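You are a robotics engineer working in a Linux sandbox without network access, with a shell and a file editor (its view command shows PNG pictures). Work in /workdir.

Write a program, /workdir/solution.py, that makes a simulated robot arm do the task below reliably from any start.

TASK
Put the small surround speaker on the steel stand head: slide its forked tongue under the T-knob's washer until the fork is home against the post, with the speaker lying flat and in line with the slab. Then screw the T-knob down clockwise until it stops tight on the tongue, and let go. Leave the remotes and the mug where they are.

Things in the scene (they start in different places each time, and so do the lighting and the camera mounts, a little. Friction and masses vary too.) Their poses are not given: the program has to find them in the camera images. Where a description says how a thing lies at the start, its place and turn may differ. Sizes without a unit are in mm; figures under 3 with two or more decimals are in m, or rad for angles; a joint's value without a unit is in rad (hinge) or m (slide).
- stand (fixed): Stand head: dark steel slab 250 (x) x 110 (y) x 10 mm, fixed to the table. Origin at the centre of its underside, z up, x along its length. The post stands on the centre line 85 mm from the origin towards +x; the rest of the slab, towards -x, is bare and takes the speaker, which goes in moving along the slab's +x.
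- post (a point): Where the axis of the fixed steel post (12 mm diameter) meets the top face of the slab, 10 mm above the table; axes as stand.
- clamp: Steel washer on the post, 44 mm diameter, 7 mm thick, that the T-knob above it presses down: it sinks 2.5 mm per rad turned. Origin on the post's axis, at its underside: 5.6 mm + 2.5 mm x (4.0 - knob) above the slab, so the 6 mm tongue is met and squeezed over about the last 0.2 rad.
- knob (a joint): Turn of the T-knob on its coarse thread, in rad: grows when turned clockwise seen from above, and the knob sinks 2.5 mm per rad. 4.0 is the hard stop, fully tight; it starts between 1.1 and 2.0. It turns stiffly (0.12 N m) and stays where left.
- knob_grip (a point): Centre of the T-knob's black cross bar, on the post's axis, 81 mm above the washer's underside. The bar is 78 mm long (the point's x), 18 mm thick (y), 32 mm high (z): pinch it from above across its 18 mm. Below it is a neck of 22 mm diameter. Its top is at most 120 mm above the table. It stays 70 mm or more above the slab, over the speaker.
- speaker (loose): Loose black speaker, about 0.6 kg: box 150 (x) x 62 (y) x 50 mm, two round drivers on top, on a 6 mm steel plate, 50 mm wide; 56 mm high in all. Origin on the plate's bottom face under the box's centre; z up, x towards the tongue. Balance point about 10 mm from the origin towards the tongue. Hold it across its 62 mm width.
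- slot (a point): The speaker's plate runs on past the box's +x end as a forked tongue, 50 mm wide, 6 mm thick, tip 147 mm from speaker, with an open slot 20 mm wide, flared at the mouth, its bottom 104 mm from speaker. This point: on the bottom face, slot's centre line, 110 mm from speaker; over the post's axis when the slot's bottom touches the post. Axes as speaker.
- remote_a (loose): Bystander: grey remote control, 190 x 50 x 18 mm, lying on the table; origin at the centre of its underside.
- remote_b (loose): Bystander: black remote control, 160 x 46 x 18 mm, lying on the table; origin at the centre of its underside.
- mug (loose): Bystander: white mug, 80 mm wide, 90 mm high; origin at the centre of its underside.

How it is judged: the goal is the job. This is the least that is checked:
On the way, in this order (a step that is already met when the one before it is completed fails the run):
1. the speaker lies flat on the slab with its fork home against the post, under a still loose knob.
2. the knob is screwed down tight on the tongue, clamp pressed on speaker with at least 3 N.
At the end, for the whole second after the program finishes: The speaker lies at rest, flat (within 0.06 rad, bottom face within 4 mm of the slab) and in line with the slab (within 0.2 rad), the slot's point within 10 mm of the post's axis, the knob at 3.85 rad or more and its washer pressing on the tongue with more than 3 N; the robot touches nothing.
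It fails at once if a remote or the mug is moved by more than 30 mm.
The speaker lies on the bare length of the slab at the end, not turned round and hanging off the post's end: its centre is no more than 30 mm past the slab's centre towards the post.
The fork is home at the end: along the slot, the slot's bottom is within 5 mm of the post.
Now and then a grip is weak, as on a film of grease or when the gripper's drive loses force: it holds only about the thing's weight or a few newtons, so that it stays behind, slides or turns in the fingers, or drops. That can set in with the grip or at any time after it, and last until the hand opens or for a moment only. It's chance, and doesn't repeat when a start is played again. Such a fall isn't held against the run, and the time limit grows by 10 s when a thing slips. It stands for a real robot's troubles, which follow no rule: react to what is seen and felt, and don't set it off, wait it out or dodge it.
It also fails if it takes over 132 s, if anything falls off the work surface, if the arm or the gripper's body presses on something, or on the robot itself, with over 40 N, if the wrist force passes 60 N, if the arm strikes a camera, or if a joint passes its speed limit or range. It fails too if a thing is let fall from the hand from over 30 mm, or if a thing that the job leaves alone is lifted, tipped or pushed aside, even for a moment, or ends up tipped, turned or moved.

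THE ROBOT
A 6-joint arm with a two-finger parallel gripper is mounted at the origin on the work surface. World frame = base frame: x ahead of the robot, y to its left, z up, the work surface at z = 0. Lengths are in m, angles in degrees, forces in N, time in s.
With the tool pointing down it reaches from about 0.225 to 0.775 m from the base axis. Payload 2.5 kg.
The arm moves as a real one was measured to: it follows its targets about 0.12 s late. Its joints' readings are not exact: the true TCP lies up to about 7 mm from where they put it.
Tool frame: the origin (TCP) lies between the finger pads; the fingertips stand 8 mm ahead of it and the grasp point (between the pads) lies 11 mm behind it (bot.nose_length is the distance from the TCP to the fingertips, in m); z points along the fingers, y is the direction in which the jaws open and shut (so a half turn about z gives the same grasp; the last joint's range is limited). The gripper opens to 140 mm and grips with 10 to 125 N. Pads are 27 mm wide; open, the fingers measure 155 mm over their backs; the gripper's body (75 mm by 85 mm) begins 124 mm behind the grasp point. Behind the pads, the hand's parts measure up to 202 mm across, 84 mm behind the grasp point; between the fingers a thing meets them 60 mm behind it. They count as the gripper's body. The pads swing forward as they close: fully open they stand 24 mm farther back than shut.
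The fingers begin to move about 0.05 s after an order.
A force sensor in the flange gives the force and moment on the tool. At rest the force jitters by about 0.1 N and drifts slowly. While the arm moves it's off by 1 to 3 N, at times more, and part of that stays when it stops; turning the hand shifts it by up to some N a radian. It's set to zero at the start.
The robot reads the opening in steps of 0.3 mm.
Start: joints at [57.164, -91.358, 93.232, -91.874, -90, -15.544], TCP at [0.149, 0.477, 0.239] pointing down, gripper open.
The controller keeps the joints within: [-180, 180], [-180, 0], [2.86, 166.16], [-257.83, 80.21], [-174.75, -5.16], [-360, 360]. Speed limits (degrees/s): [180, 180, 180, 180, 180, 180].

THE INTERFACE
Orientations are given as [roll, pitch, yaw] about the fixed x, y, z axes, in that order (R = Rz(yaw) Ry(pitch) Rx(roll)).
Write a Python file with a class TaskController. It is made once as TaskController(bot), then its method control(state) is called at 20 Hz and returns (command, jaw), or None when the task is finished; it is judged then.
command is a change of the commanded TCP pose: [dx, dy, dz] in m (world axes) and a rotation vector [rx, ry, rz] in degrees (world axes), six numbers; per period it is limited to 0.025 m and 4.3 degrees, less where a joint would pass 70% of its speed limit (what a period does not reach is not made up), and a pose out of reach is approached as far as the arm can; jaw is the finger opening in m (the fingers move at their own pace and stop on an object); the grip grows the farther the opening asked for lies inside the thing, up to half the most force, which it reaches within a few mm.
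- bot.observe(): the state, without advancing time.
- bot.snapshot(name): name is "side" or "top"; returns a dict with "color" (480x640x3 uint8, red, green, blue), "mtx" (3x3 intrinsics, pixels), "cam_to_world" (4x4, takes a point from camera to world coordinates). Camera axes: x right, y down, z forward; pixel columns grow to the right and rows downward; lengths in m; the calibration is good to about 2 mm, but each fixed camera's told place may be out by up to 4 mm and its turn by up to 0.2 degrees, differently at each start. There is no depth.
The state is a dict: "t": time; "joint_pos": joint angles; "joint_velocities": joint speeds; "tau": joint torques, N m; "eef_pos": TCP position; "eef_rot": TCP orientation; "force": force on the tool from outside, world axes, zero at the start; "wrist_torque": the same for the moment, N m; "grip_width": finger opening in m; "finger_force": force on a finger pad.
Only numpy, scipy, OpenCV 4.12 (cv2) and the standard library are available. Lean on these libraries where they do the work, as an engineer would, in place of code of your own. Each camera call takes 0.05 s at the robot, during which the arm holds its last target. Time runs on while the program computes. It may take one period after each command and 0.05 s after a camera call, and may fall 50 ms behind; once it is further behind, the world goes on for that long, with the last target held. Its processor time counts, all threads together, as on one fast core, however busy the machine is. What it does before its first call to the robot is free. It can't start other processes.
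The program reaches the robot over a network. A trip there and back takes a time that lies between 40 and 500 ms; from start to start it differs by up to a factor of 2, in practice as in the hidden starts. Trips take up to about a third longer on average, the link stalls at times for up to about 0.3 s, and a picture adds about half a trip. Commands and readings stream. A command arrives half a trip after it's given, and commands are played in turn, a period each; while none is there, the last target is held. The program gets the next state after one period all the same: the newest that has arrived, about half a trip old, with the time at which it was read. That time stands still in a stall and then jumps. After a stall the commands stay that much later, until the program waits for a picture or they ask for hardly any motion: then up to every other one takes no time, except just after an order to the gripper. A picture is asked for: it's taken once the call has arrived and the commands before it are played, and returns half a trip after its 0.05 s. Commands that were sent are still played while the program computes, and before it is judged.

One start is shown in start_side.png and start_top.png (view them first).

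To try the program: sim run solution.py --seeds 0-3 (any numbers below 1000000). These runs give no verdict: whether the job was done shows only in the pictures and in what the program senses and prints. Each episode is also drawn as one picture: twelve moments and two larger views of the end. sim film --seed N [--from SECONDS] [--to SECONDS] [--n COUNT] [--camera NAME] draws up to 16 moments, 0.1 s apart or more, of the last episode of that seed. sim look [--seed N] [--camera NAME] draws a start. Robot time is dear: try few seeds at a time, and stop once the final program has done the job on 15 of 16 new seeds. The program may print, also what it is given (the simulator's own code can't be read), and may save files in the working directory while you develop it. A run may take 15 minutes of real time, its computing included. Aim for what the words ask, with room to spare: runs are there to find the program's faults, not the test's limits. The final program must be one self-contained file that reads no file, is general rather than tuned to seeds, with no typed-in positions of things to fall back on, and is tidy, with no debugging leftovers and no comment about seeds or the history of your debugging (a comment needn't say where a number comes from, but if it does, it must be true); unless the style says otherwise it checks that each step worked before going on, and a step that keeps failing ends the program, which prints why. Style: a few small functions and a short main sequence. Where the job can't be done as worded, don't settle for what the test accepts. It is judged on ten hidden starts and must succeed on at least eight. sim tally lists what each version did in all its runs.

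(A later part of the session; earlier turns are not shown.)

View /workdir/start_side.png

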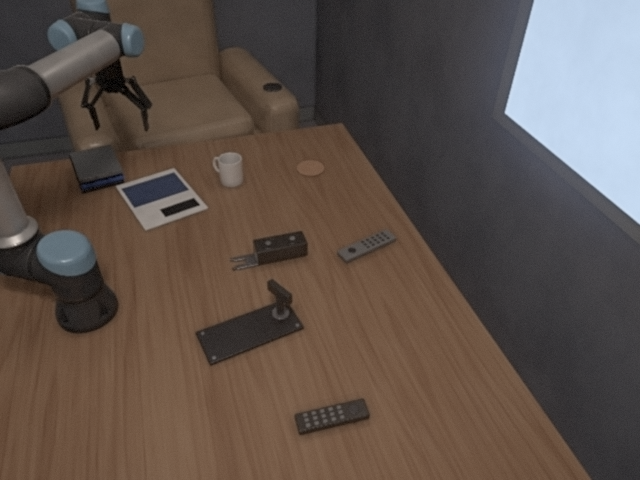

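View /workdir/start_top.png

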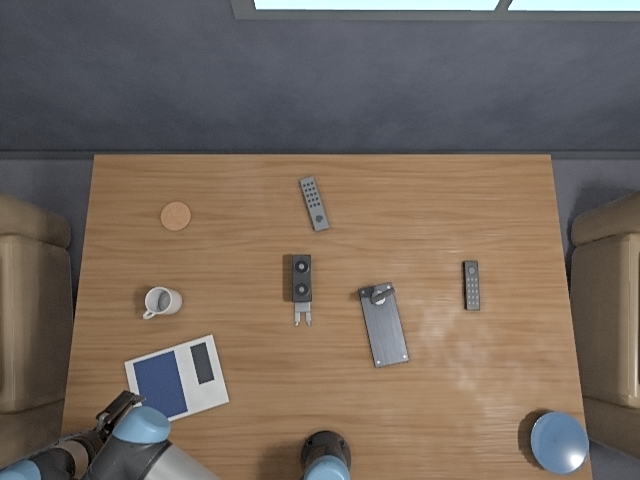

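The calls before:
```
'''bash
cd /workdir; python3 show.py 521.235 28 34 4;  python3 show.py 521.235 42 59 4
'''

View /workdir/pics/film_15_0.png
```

```text
t | target xyz yaw | meas-target | F | M | w ff jaw
 28.01| 443.9  247.3  34.0 -164.6| -4.8   3.7   0.1   0.1| -1.6  12.2   2.3| 0.52  0.30 -0.19| 61.7 16.4  61.0 seat_speaker/slide_home/follow/step
 28.24| 448.7  248.6  34.0 -164.6| -8.8  -0.4   0.1   0.0| -1.0  12.0   1.7| 0.44  0.14 -0.17| 61.7 16.4  61.0 seat_speaker/slide_home/follow/step
 28.45| 453.5  250.0  34.0 -164.6|-12.7  -3.3   0.1   0.0| -3.4  10.2   3.8|-0.05  0.74 -0.18| 61.7 16.5  61.0 seat_speaker/slide_home/follow/step
 28.65| 458.3  251.3  34.0 -164.6|-13.5  -3.7   0.1   0.0| -3.9   9.4   3.0|-0.17  0.63 -0.18| 61.7 16.5  61.0 seat_speaker/slide_home/follow/step
 28.73| 463.1  252.6  34.0 -164.6|-16.5  -4.5   0.1   0.0| -4.0  10.1   2.5|-0.17  0.63 -0.19| 61.7 16.5  61.0 seat_speaker/slide_home/follow/step
 29.04| 467.9  253.9  34.0 -164.6|-13.7  -3.8   0.1   0.0| -2.7  10.4   2.3|-0.16  0.59 -0.19| 61.7 16.5  61.0 seat_speaker/slide_home/follow/step
 29.25| 472.7  255.3  34.0 -164.6|-13.6  -3.7   0.0   0.0| -3.6  10.3   1.7|-0.15  0.56 -0.18| 61.7 16.5  61.0 seat_speaker/slide_home/follow/step
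 29.38| 477.5  256.6  34.0 -164.6|-15.3  -4.2   0.0   0.0| -3.6   9.9   2.3|-0.15  0.57 -0.18| 61.7 16.5  61.0 seat_speaker/slide_home/follow/step
 29.62| 482.3  257.9  34.0 -164.6|-14.8  -4.1  -0.0   0.0| -2.9   9.6   1.4|-0.14  0.52 -0.17| 61.7 16.4  61.0 seat_speaker/slide_home/follow/step
 29.82| 487.1  259.3  34.0 -164.6|-15.0  -4.2  -0.0  -0.0| -3.5   9.7   0.5|-0.13  0.48 -0.17| 61.7 16.4  61.0 seat_speaker/slide_home/follow/step
 29.98| 491.9  260.6  34.0 -164.6|-15.9  -4.4  -0.0  -0.0| -2.5  10.1   0.3|-0.10  0.38 -0.18| 61.5 16.4  61.0 seat_speaker/slide_home/follow/step
 30.24| 496.7  261.9  34.0 -164.6|-15.2  -4.2  -0.1   0.0| -2.8  11.2   0.0|-0.11  0.43 -0.19| 61.5 16.5  61.0 seat_speaker/slide_home/follow/step
 30.37| 501.5  263.2  34.0 -164.6|-17.0  -4.7  -0.1   0.0| -2.4  10.4   0.5|-0.11  0.43 -0.18| 61.5 16.5  61.0 seat_speaker/slide_home/follow/step
 30.65| 506.3  264.6  34.0 -164.6|-15.1  -4.2  -0.1   0.0| -2.8  10.6   0.4|-0.09  0.39 -0.18| 61.5 16.5  61.0 seat_speaker/slide_home/follow/step
 30.84| 510.7  265.8  34.0 -164.6|-14.9  -4.1  -0.1  -0.0| -2.2  10.2  -0.3|-0.08  0.37 -0.18| 61.5 16.5  61.0 seat_speaker/slide_home/follow/step
 31.04| 511.6  266.0  34.0 -164.6|-10.9  -3.0  -0.1   0.0| -3.0   9.6  -1.0|-0.09  0.35 -0.17| 61.5 16.5  61.0 seat_speaker/slide_home/follow/step
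 31.23| 512.5  266.3  34.0 -164.6| -7.5  -2.0  -0.2   0.0| -2.6  10.2  -0.7|-0.07  0.33 -0.17| 61.5 16.5  61.0 seat_speaker/slide_home/follow/step
 31.32| 513.4  266.5  34.0 -164.6| -6.0  -1.7  -0.2   0.0| -3.3   9.9  -1.5|-0.07  0.32 -0.16| 61.5 16.5  61.0 seat_speaker/slide_home/follow/step
 31.63| 514.4  266.8  34.0 -164.6| -3.0  -0.8  -0.2   0.0| -3.0  10.1  -0.6|-0.06  0.33 -0.17| 61.5 16.5  61.0 seat_speaker/slide_home/follow/step
 31.84| 515.3  267.1  34.0 -164.6| -2.9  -0.8  -0.2  -0.0| -3.3   9.9  -0.7|-0.06  0.31 -0.17| 61.5 16.5  61.0 seat_speaker/slide_home/follow/step
 32.03| 516.2  267.3  34.0 -164.6| -3.0  -0.8  -0.2  -0.0| -3.2  10.3  -1.2|-0.06  0.30 -0.18| 61.5 16.5  61.0 seat_speaker/slide_home/follow/step
 32.18| 517.1  267.6  34.0 -164.6| -3.4  -0.9  -0.2  -0.0| -3.1  10.3  -1.3|-0.05  0.30 -0.18| 61.5 16.5  61.0 seat_speaker/slide_home/follow/step
 32.43| 517.8  267.8  34.0 -164.6| -2.9  -0.8  -0.2   0.0| -3.3  10.7  -1.1|-0.05  0.31 -0.18| 61.5 16.5  61.0 seat_speaker/slide_home/follow/step
 32.64| 517.8  267.8  34.0 -164.6| -2.1  -0.6  -0.2   0.0| -6.6   9.2   2.0|-0.37  1.40 -0.18| 61.5 16.7  61.0 seat_speaker/slide_home/wait/step
 32.78| 517.8  267.8  34.0 -164.6| -1.9  -0.5  -0.2   0.0|-13.3   6.7   7.0|-0.94  3.29 -0.20| 61.5 17.0  61.0 seat_speaker/slide_home/wait/step
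 33.03| 516.1  267.3  34.0 -164.6|  0.1   0.0  -0.2   0.0|-20.8   3.3  13.0|-1.73  5.78 -0.23| 61.7 17.5  61.0 seat_speaker/slide_home/follow/step
 33.23| 516.1  267.3  34.0 -164.6|  0.1   0.0  -0.2   0.0|-21.6   3.2  13.5|-1.78  5.89 -0.24| 61.7 17.5  95.0 seat_speaker/open/wait/step
 33.43| 516.1  267.3  34.0 -164.6|  0.0   0.0  -0.2   0.0|-16.7   5.1   9.1|-1.32  4.35 -0.23| 61.7 17.2  95.0 seat_speaker/open/wait/step
 33.57| 516.1  267.3  34.0 -164.6| -0.2  -0.0  -0.2   0.0| -2.8  11.3  -0.0| 0.15  0.01 -0.17| 64.0  0.0  95.0 seat_speaker/open/wait/step
 33.84| 516.1  267.3  48.3 -164.6|  0.0  -0.0 -14.3  -0.0| -2.6  10.7   0.1| 0.07  0.02 -0.17| 95.1  0.0  95.0 seat_speaker/_l2/look/travel/move_z/follow/step
t | target xyz yaw | meas-target | F | M | w ff jaw
 42.07| 551.9  349.1 171.2   83.8|-85.9  58.8  15.0 -54.6| -4.7  -1.9   0.2|-0.00  0.02 -0.01| 56.1  0.0  56.0 clamp_speaker/tighten/travel/follow/step
 42.28| 572.2  331.7 167.5   97.5|-82.4  62.0  14.7 -53.5| -1.1  -1.2   2.0| 0.02 -0.00  0.01| 56.1  0.0  56.0 clamp_speaker/tighten/travel/follow/step
 42.48| 591.6  313.7 163.8  110.8|-81.1  66.5  14.7 -53.8|  0.1  -1.5  -0.6| 0.00  0.01  0.01| 56.1  0.0  56.0 clamp_speaker/tighten/travel/follow/step
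 42.66| 604.7  300.6 161.3  120.0|-74.8  65.7  13.8 -50.6| -0.9   0.9   0.4| 0.01 -0.00  0.00| 56.1  0.0  56.0 clamp_speaker/tighten/travel/follow/step
 42.89| 610.8  294.4 160.1  124.4|-56.6  52.9  10.7 -39.0|  0.8   2.1   0.0| 0.02 -0.00 -0.01| 56.1  0.0  56.0 clamp_speaker/tighten/travel/follow/step
 43.02| 611.3  293.9 152.9  124.7|-44.3  42.5  15.5 -30.8|  0.3   1.3   0.2| 0.02 -0.00 -0.00| 56.1  0.0  56.0 clamp_speaker/tighten/travel/move_z/follow/step
 43.23| 611.3  293.9 128.2  124.7|-23.8  23.8  36.4 -16.8|  0.1   3.7  -0.2| 0.00 -0.03 -0.02| 56.1  0.0  56.0 clamp_speaker/tighten/travel/move_z/follow/step
 43.48| 611.3  293.9 107.1  124.7| -6.2   6.3  54.1  -4.5|  3.3   4.5   0.7|-0.00 -0.05 -0.07| 56.1  0.0  56.0 clamp_speaker/tighten/travel/move_z/follow/step
 43.67| 611.3  293.9 103.5  124.7| -0.7   0.7  56.5  -0.6|  2.3   4.3   0.6| 0.00 -0.05 -0.05| 56.1  0.0  56.0 clamp_speaker/tighten/travel/settle/wait/step
 43.87| 611.3  293.9 103.5  124.7|  0.1   0.1  48.8  -0.0|  2.2   4.3   1.7| 0.05  0.00 -0.06| 56.1  0.0  56.0 clamp_speaker/tighten/travel/settle/wait/step
 44.08| 611.3  293.9 103.5  124.7|  0.1   0.0  22.8   0.0|  2.7   3.8   0.8| 0.04 -0.01 -0.07| 56.1  0.0  56.0 clamp_speaker/tighten/travel/settle/wait/step
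 44.27| 611.3  293.9 103.5  124.7| -0.1  -0.0   4.5  -0.0|  1.4   4.9  -0.6| 0.03 -0.01 -0.07| 56.1  0.0  56.0 clamp_speaker/tighten/travel/settle/wait/step
 44.41| 611.3  293.9 103.5  124.7| -0.1  -0.1   0.3   0.0|  2.0   4.9   0.1| 0.05 -0.00 -0.06| 56.1  0.0  56.0 clamp_speaker/tighten/travel/settle/wait/step
 44.62| 611.3  293.9 103.5  124.7|  0.0   0.0  -0.0   0.0|  2.6   4.5   0.5| 0.04 -0.00 -0.06| 56.1  0.0  54.8 clamp_speaker/tighten/centre_on_bar/step
 44.90| 611.3  293.9 103.5  124.7|  0.0  -0.0   0.0  -0.0|  2.3   5.0   0.4| 0.04 -0.01 -0.06| 56.1  0.0  52.4 clamp_speaker/tighten/centre_on_bar/step
 45.08| 611.3  293.9 103.5  124.7| -0.0  -0.0  -0.0  -0.0|  2.2   5.2   0.3| 0.04 -0.01 -0.06| 56.1  0.0  50.0 clamp_speaker/tighten/centre_on_bar/step
 45.30| 611.3  293.9 103.5  124.7|  0.0   0.0   0.0   0.0|  2.5   5.1   0.4| 0.04 -0.01 -0.06| 53.5  0.0  47.6 clamp_speaker/tighten/centre_on_bar/step
 45.46| 611.3  293.9 103.5  124.7|  0.0  -0.0  -0.0  -0.0|  2.2   5.2   0.2| 0.03 -0.01 -0.06| 51.8  0.0  45.2 clamp_speaker/tighten/centre_on_bar/step
 45.61| 611.3  293.9 103.5  124.7|  0.0   0.0   0.0   0.0|  2.4   5.1   0.3| 0.04 -0.01 -0.07| 50.0  0.0  43.1 clamp_speaker/tighten/centre_on_bar/step
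 45.85| 611.3  293.9 103.5  124.7| -0.0  -0.0   0.0  -0.0|  2.1   5.2  -0.0| 0.04 -0.01 -0.06| 47.2  0.0  40.7 clamp_speaker/tighten/centre_on_bar/step
 46.09| 611.3  293.9 103.5  124.7| -0.0  -0.0   0.0   0.0|  2.0   4.9   0.4| 0.04 -0.01 -0.06| 44.6  0.0  38.3 clamp_speaker/tighten/centre_on_bar/step
 46.26| 611.3  293.9 103.5  124.7| -0.0   0.0  -0.0   0.0|  2.1   4.9   0.0| 0.03 -0.00 -0.06| 43.1  0.0  36.3 clamp_speaker/tighten/centre_on_bar/step
 46.48| 611.3  293.9 103.5  124.7| -0.0  -0.0  -0.0   0.0|  2.2   5.0   0.3| 0.03 -0.01 -0.06| 40.3  0.0  33.9 clamp_speaker/tighten/centre_on_bar/step
 46.69| 611.3  293.9 103.5  124.7|  0.0  -0.0   0.0  -0.0|  2.4   5.2   0.2| 0.04 -0.00 -0.06| 37.7  0.0  31.5 clamp_speaker/tighten/centre_on_bar/step
 46.83| 611.3  293.9 103.5  124.7| -0.0  -0.0  -0.0   0.0|  2.1   5.2   0.4| 0.04 -0.01 -0.06| 36.7  0.0  29.7 clamp_speaker/tighten/centre_on_bar/step
 47.09| 611.3  293.9 103.5  124.7| -0.0  -0.0  -0.0   0.0|  2.6   4.7   0.3| 0.04 -0.01 -0.06| 33.4  0.0  27.3 clamp_speaker/tighten/centre_on_bar/step
 47.27| 611.3  293.9 103.5  124.7| -0.0  -0.0  -0.0   0.0|  2.1   4.8   0.4| 0.03 -0.01 -0.06| 31.1  0.0  24.9 clamp_speaker/tighten/centre_on_bar/step
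 47.50| 611.3  293.9 103.5  124.7| -0.0  -0.0  -0.0  -0.0|  2.2   4.7   0.5| 0.04 -0.01 -0.06| 29.1  0.0  22.5 clamp_speaker/tighten/centre_on_bar/step
 47.68| 611.3  293.9 103.5  124.7| -0.0   0.0  -0.0   0.0|  2.2   5.1   0.4| 0.03 -0.01 -0.06| 27.0  0.0  20.1 clamp_speaker/tighten/centre_on_bar/step
 47.88| 611.3  293.9 103.5  124.7| -0.0  -0.0   0.0   0.0|  2.3   4.6   0.4| 0.04 -0.01 -0.06| 24.5  0.0  18.0 clamp_speaker/tighten/centre_on_bar/step
 48.02| 611.3  293.9 103.5  124.7|  0.0  -0.0   0.0  -0.0|  2.1   5.0   0.3| 0.03 -0.01 -0.06| 23.0  0.0  18.0 clamp_speaker/tighten/centre_on_bar/step
 48.27| 611.3  293.9 103.5  124.7|  0.0   0.0   0.1   0.0|  2.5   4.6   0.9| 0.05 -0.05  0.07| 20.1  7.8  18.0 clamp_speaker/tighten/centre_on_bar/step
 48.49| 611.3  293.9 103.5  124.7|  0.0   0.0   0.1   0.0|  2.2   5.2   1.0| 0.05 -0.00  0.06| 18.9 18.5  19.6 clamp_speaker/tighten/centre_on_bar/follow/step
 48.67| 611.3  293.9 103.5  124.7|  0.0   0.0   0.1   0.0|  1.9   4.9   1.2| 0.05 -0.00  0.05| 18.9 18.5  15.0 clamp_speaker/tighten/grip/wait/step
 48.83| 611.3  293.9 103.5  124.7|  0.0   0.0   0.1   0.0|  2.3   5.0   1.2| 0.05 -0.00  0.06| 18.9 18.5  15.0 clamp_speaker/tighten/grip/wait/step
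 48.98| 611.3  293.9 103.5  124.7|  0.0  -0.0   0.0   0.0|  2.9   4.8   0.5| 0.06 -0.08 -0.03| 19.6  6.4  15.0 clamp_speaker/tighten/grip/wait/step
 49.28| 611.3  293.9 103.5  124.7|  0.0   0.0   0.1   0.0|  2.4   4.7   1.7| 0.03  0.11  0.05| 16.6 40.2  15.0 clamp_speaker/tighten/grip/wait/step
 49.47| 611.3  293.9 103.5  124.2|  0.0   0.0   0.1   0.5|  2.1   4.6   1.3| 0.03  0.11  0.05| 16.6 40.2  15.0 clamp_speaker/tighten/step
 49.67| 611.3  293.9 103.4  121.1|  0.0   0.0   0.3   3.6|  2.5   4.6   1.3| 0.03  0.11  0.05| 16.6 40.2  15.0 clamp_speaker/tighten/step
 49.89| 611.3  293.9 103.1  115.4|  0.0   0.0   0.6   9.3|  2.3   4.6   1.7| 0.03  0.11  0.05| 16.6 40.2  15.0 clamp_speaker/tighten/step
 50.08| 611.3  293.9 102.8  109.1|  0.0   0.0   0.8  15.0|  2.3   4.7   1.8| 0.02  0.12  0.06| 16.6 40.3  15.0 clamp_speaker/tighten/step
 50.28| 611.3  293.9 102.6  102.8|  0.0   0.0   0.9  18.2|  2.1   4.8   2.4|-0.01  0.19  0.07| 16.6 40.2  15.0 clamp_speaker/tighten/step
 50.44| 611.3  293.9 102.3   96.5|  0.0   0.0   1.0  20.2|  1.2   3.5   2.9|-0.04  0.26  0.07| 16.6 40.2  15.0 clamp_speaker/tighten/step
 50.69| 611.3  293.9 102.0   90.2| -0.0   0.0   0.9  18.7|  1.6   3.1   2.4|-0.07  0.34  0.08| 16.6 40.3  15.0 clamp_speaker/tighten/step
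 50.80| 611.3  293.9 101.7   83.9| -0.0  -0.0   1.1  21.6|  1.7   2.9   2.7|-0.07  0.37  0.08| 16.6 40.3  15.0 clamp_speaker/tighten/step
 51.05| 611.3  293.9 101.5   77.6| -0.0  -0.0   1.0  20.0|  0.6   2.2   2.8|-0.09  0.44  0.10| 16.6 40.3  15.0 clamp_speaker/tighten/step
 51.23| 611.3  293.9 101.2   71.3| -0.1  -0.0   1.0  20.8|  0.2   1.4   2.1|-0.12  0.49  0.11| 16.6 40.3  15.0 clamp_speaker/tighten/step
 51.44| 611.3  293.9 100.9   64.9| -0.1   0.0   1.0  20.3| -0.6   1.2   2.9|-0.14  0.54  0.12| 16.6 40.3  15.0 clamp_speaker/tighten/step
 51.66| 611.3  293.9 100.6   58.6| -0.1   0.0   1.0  19.8| -1.0   0.0   2.7|-0.17  0.60  0.13| 16.6 40.3  15.0 clamp_speaker/tighten/step
 51.86| 611.3  293.9 100.4   52.3| -0.1   0.0   1.0  19.8| -1.6  -0.9   3.7|-0.18  0.64  0.12| 16.6 40.3  15.0 clamp_speaker/tighten/step
 52.09| 611.2  293.8 100.1   46.0| -0.1   0.1   0.9  18.7| -2.6  -1.1   2.8|-0.14  0.65  0.12| 16.6 39.8  15.0 clamp_speaker/tighten/step
 52.25| 611.2  293.8  99.8   39.7| -0.1   0.1   0.9  20.1| -3.2  -0.7   3.3|-0.16  0.70  0.12| 16.6 39.8  15.0 clamp_speaker/tighten/step
 52.43| 611.2  293.8  99.5   33.4| -0.1   0.1   1.0  20.6| -3.9  -0.1   3.0|-0.17  0.75  0.14| 16.6 39.8  15.0 clamp_speaker/tighten/step
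 52.62| 611.2  293.7  99.3   27.1| -0.1   0.1   1.0  21.1| -4.1  -1.7   3.2|-0.18  0.80  0.14| 16.6 39.8  15.0 clamp_speaker/tighten/step
 52.88| 611.1  293.7  99.0   20.8| -0.1   0.1   0.9  19.0| -6.1  -0.2   3.5|-0.09  0.81  0.15| 16.6 39.3  15.0 clamp_speaker/tighten/step
 53.09| 611.1  293.7  98.7   14.5| -0.1   0.2   1.0  21.9| -5.5  -0.2   3.0|-0.10  0.84  0.13| 16.6 39.3  15.0 clamp_speaker/tighten/step
 53.23| 611.0  293.6  98.4    8.2|  0.0   0.2   1.2  24.9| -5.0  -0.7   3.1|-0.09  0.86  0.13| 16.6 39.3  15.0 clamp_speaker/tighten/step
 53.47| 610.9  293.6  98.2    1.9| -0.0   0.2   1.1  23.7| -7.1  -0.7   3.0|-0.07  0.93  0.12| 16.6 39.3  15.0 clamp_speaker/tighten/step
 53.69| 610.9  293.6  97.9   -4.4|  0.0   0.2   1.1  22.9| -7.3  -0.0   3.3|-0.02  0.98  0.12| 16.6 39.3  15.0 clamp_speaker/tighten/step
 53.84| 610.8  293.5  97.6  -10.5|  0.1   0.2   1.2  24.4| -8.2  -0.6   2.6| 0.01  1.02  0.12| 16.6 39.3  15.0 clamp_speaker/tighten/step
 54.09| 610.7  293.5  97.4  -15.3|  0.0   0.2   1.0  21.2| -8.4  -0.6   2.7| 0.09  1.06  0.11| 16.6 39.3  15.0 clamp_speaker/tighten/step
 54.24| 610.6  293.5  97.3  -18.8|  0.1   0.2   1.0  20.0|-10.0   1.4   3.0| 0.17  1.08  0.10| 16.6 39.3  15.0 clamp_speaker/tighten/step
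 54.48| 610.5  293.5  97.2  -21.3|  0.1   0.3   0.8  15.0| -9.2   2.2   3.0| 0.28  1.05  0.10| 16.6 39.3  15.0 clamp_speaker/tighten/step
 54.67| 610.4  293.5  97.1  -23.2|  0.1   0.3   0.6  11.3| -8.9   2.2   2.3| 0.39  1.00  0.09| 16.6 39.3  15.0 clamp_speaker/tighten/step
 54.88| 610.3  293.5  97.0  -24.6|  0.1   0.3   0.5   8.2| -9.6   3.3   2.6| 0.49  0.89  0.08| 16.6 39.2  15.0 clamp_speaker/tighten/step
 55.06| 610.2  293.5  97.0  -26.0|  0.2   0.3   0.4   6.7|-10.0   3.9   2.3| 0.58  0.80  0.07| 16.6 39.2  15.0 clamp_speaker/tighten/step
 55.28| 610.1  293.5  96.9  -27.4|  0.2   0.4   0.3   5.4| -9.2   4.1   2.3| 0.67  0.65  0.07| 16.6 39.2  15.0 clamp_speaker/tighten/step
 55.48| 610.0  293.5  96.8  -28.7|  0.2   0.4   0.3   5.2| -9.1   4.6   1.7| 0.75  0.52  0.07| 16.6 39.2  15.0 clamp_speaker/tighten/step
 55.62| 609.9  293.5  96.8  -30.1|  0.3   0.4   0.3   5.5| -9.0   5.0   1.9| 0.81  0.41  0.06| 16.6 39.2  15.0 clamp_speaker/tighten/step
 55.88| 609.8  293.5  96.7  -31.5|  0.3   0.4   0.3   5.1| -9.0   5.1   1.3| 0.98  0.21  0.08| 16.6 39.4  15.0 clamp_speaker/tighten/step
 56.05| 609.7  293.5  96.7  -32.9|  0.3   0.5   0.3   5.3| -7.8   5.8   1.4| 1.11  0.03  0.16| 16.6 40.4  15.0 clamp_speaker/tighten/step
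 56.26| 609.6  293.5  96.6  -34.2|  0.4   0.5   0.4   5.3| -7.1   5.8   1.3| 1.12 -0.13  0.34| 16.6 42.7  15.0 clamp_speaker/tighten/step
 56.48| 609.5  293.5  96.5  -35.6|  0.4   0.6   0.4   5.2| -7.0   5.4   1.6| 1.13 -0.28  0.52| 16.6 45.4  15.0 clamp_speaker/tighten/step
 56.67| 609.4  293.5  96.5  -37.0|  0.4   0.6   0.5   5.2| -6.2   6.0   0.6| 1.15 -0.41  0.68| 16.6 47.8  15.0 clamp_speaker/tighten/step
 56.87| 609.4  293.5  96.5  -33.0|  0.4   0.6   0.4  -0.1| -6.4   6.3   2.3| 1.15 -0.55  0.84| 16.6 50.4  15.0 clamp_speaker/tighten/follow/step
 57.06| 609.4  293.5  96.5  -30.3|  0.4   0.6   0.5  -4.1| -6.0   6.6   2.2| 1.17 -0.66  1.00| 16.6 53.0  56.0 clamp_speaker/open/wait/step
 57.27| 609.4  293.5  96.5  -30.3|  0.3   0.6   0.4  -5.6| -5.8   7.3   0.9| 1.18 -0.78  1.18| 16.6 56.0  56.0 clamp_speaker/open/wait/step
 57.42| 609.4  293.5  96.5  -30.3|  0.3   0.6   0.4  -6.1| -5.1   6.8   2.4| 1.18 -0.85  1.22| 16.6 56.8  56.0 clamp_speaker/open/wait/step
 57.69| 609.4  293.5  96.5  -30.3|  0.4   0.6   0.4  -1.1| -4.9   6.5   2.1| 1.23 -0.73  0.15| 16.6 40.5  56.0 clamp_speaker/open/wait/step
 57.85| 609.4  293.5  97.8  -30.3| -0.0   0.0  -1.3  -0.1| -8.1   3.0   0.9| 0.01  0.04 -0.07| 49.2  0.0  56.0 clamp_speaker/_l2/look/travel/move_z/follow/step
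 58.06| 609.4  293.5 116.3  -30.3| -0.0  -0.0 -19.9  -0.0| -8.6   3.3   1.3| 0.02  0.04 -0.06| 56.1  0.0  56.0 clamp_speaker/_l2/look/travel/move_z/follow/step
 58.27| 609.4  293.5 146.8  -30.3| -0.0  -0.0 -50.3  -0.0| -8.5   3.0   0.7| 0.02  0.04 -0.06| 56.1  0.0  56.0 clamp_speaker/_l2/look/travel/move_z/follow/step
 58.49| 609.4  293.5 160.0  -30.3| -0.1  -0.0 -62.4   0.0| -9.3   2.9  -0.2| 0.02  0.04 -0.07| 56.1  0.0  56.0 clamp_speaker/_l2/look/travel/move_z/follow/step
 58.68| 596.4  306.9 162.6  -30.3| 12.9 -13.5 -50.2   0.0| -8.2   1.1  -0.7| 0.02  0.04 -0.08| 56.1  0.0  56.0 clamp_speaker/_l2/look/travel/follow/step
 58.87| 560.6  340.0 169.3  -30.3| 49.0 -46.4 -30.1   0.0| -8.7   2.4   0.3| 0.02  0.05 -0.08| 56.1  0.0  56.0 clamp_speaker/_l2/look/travel/follow/step
```

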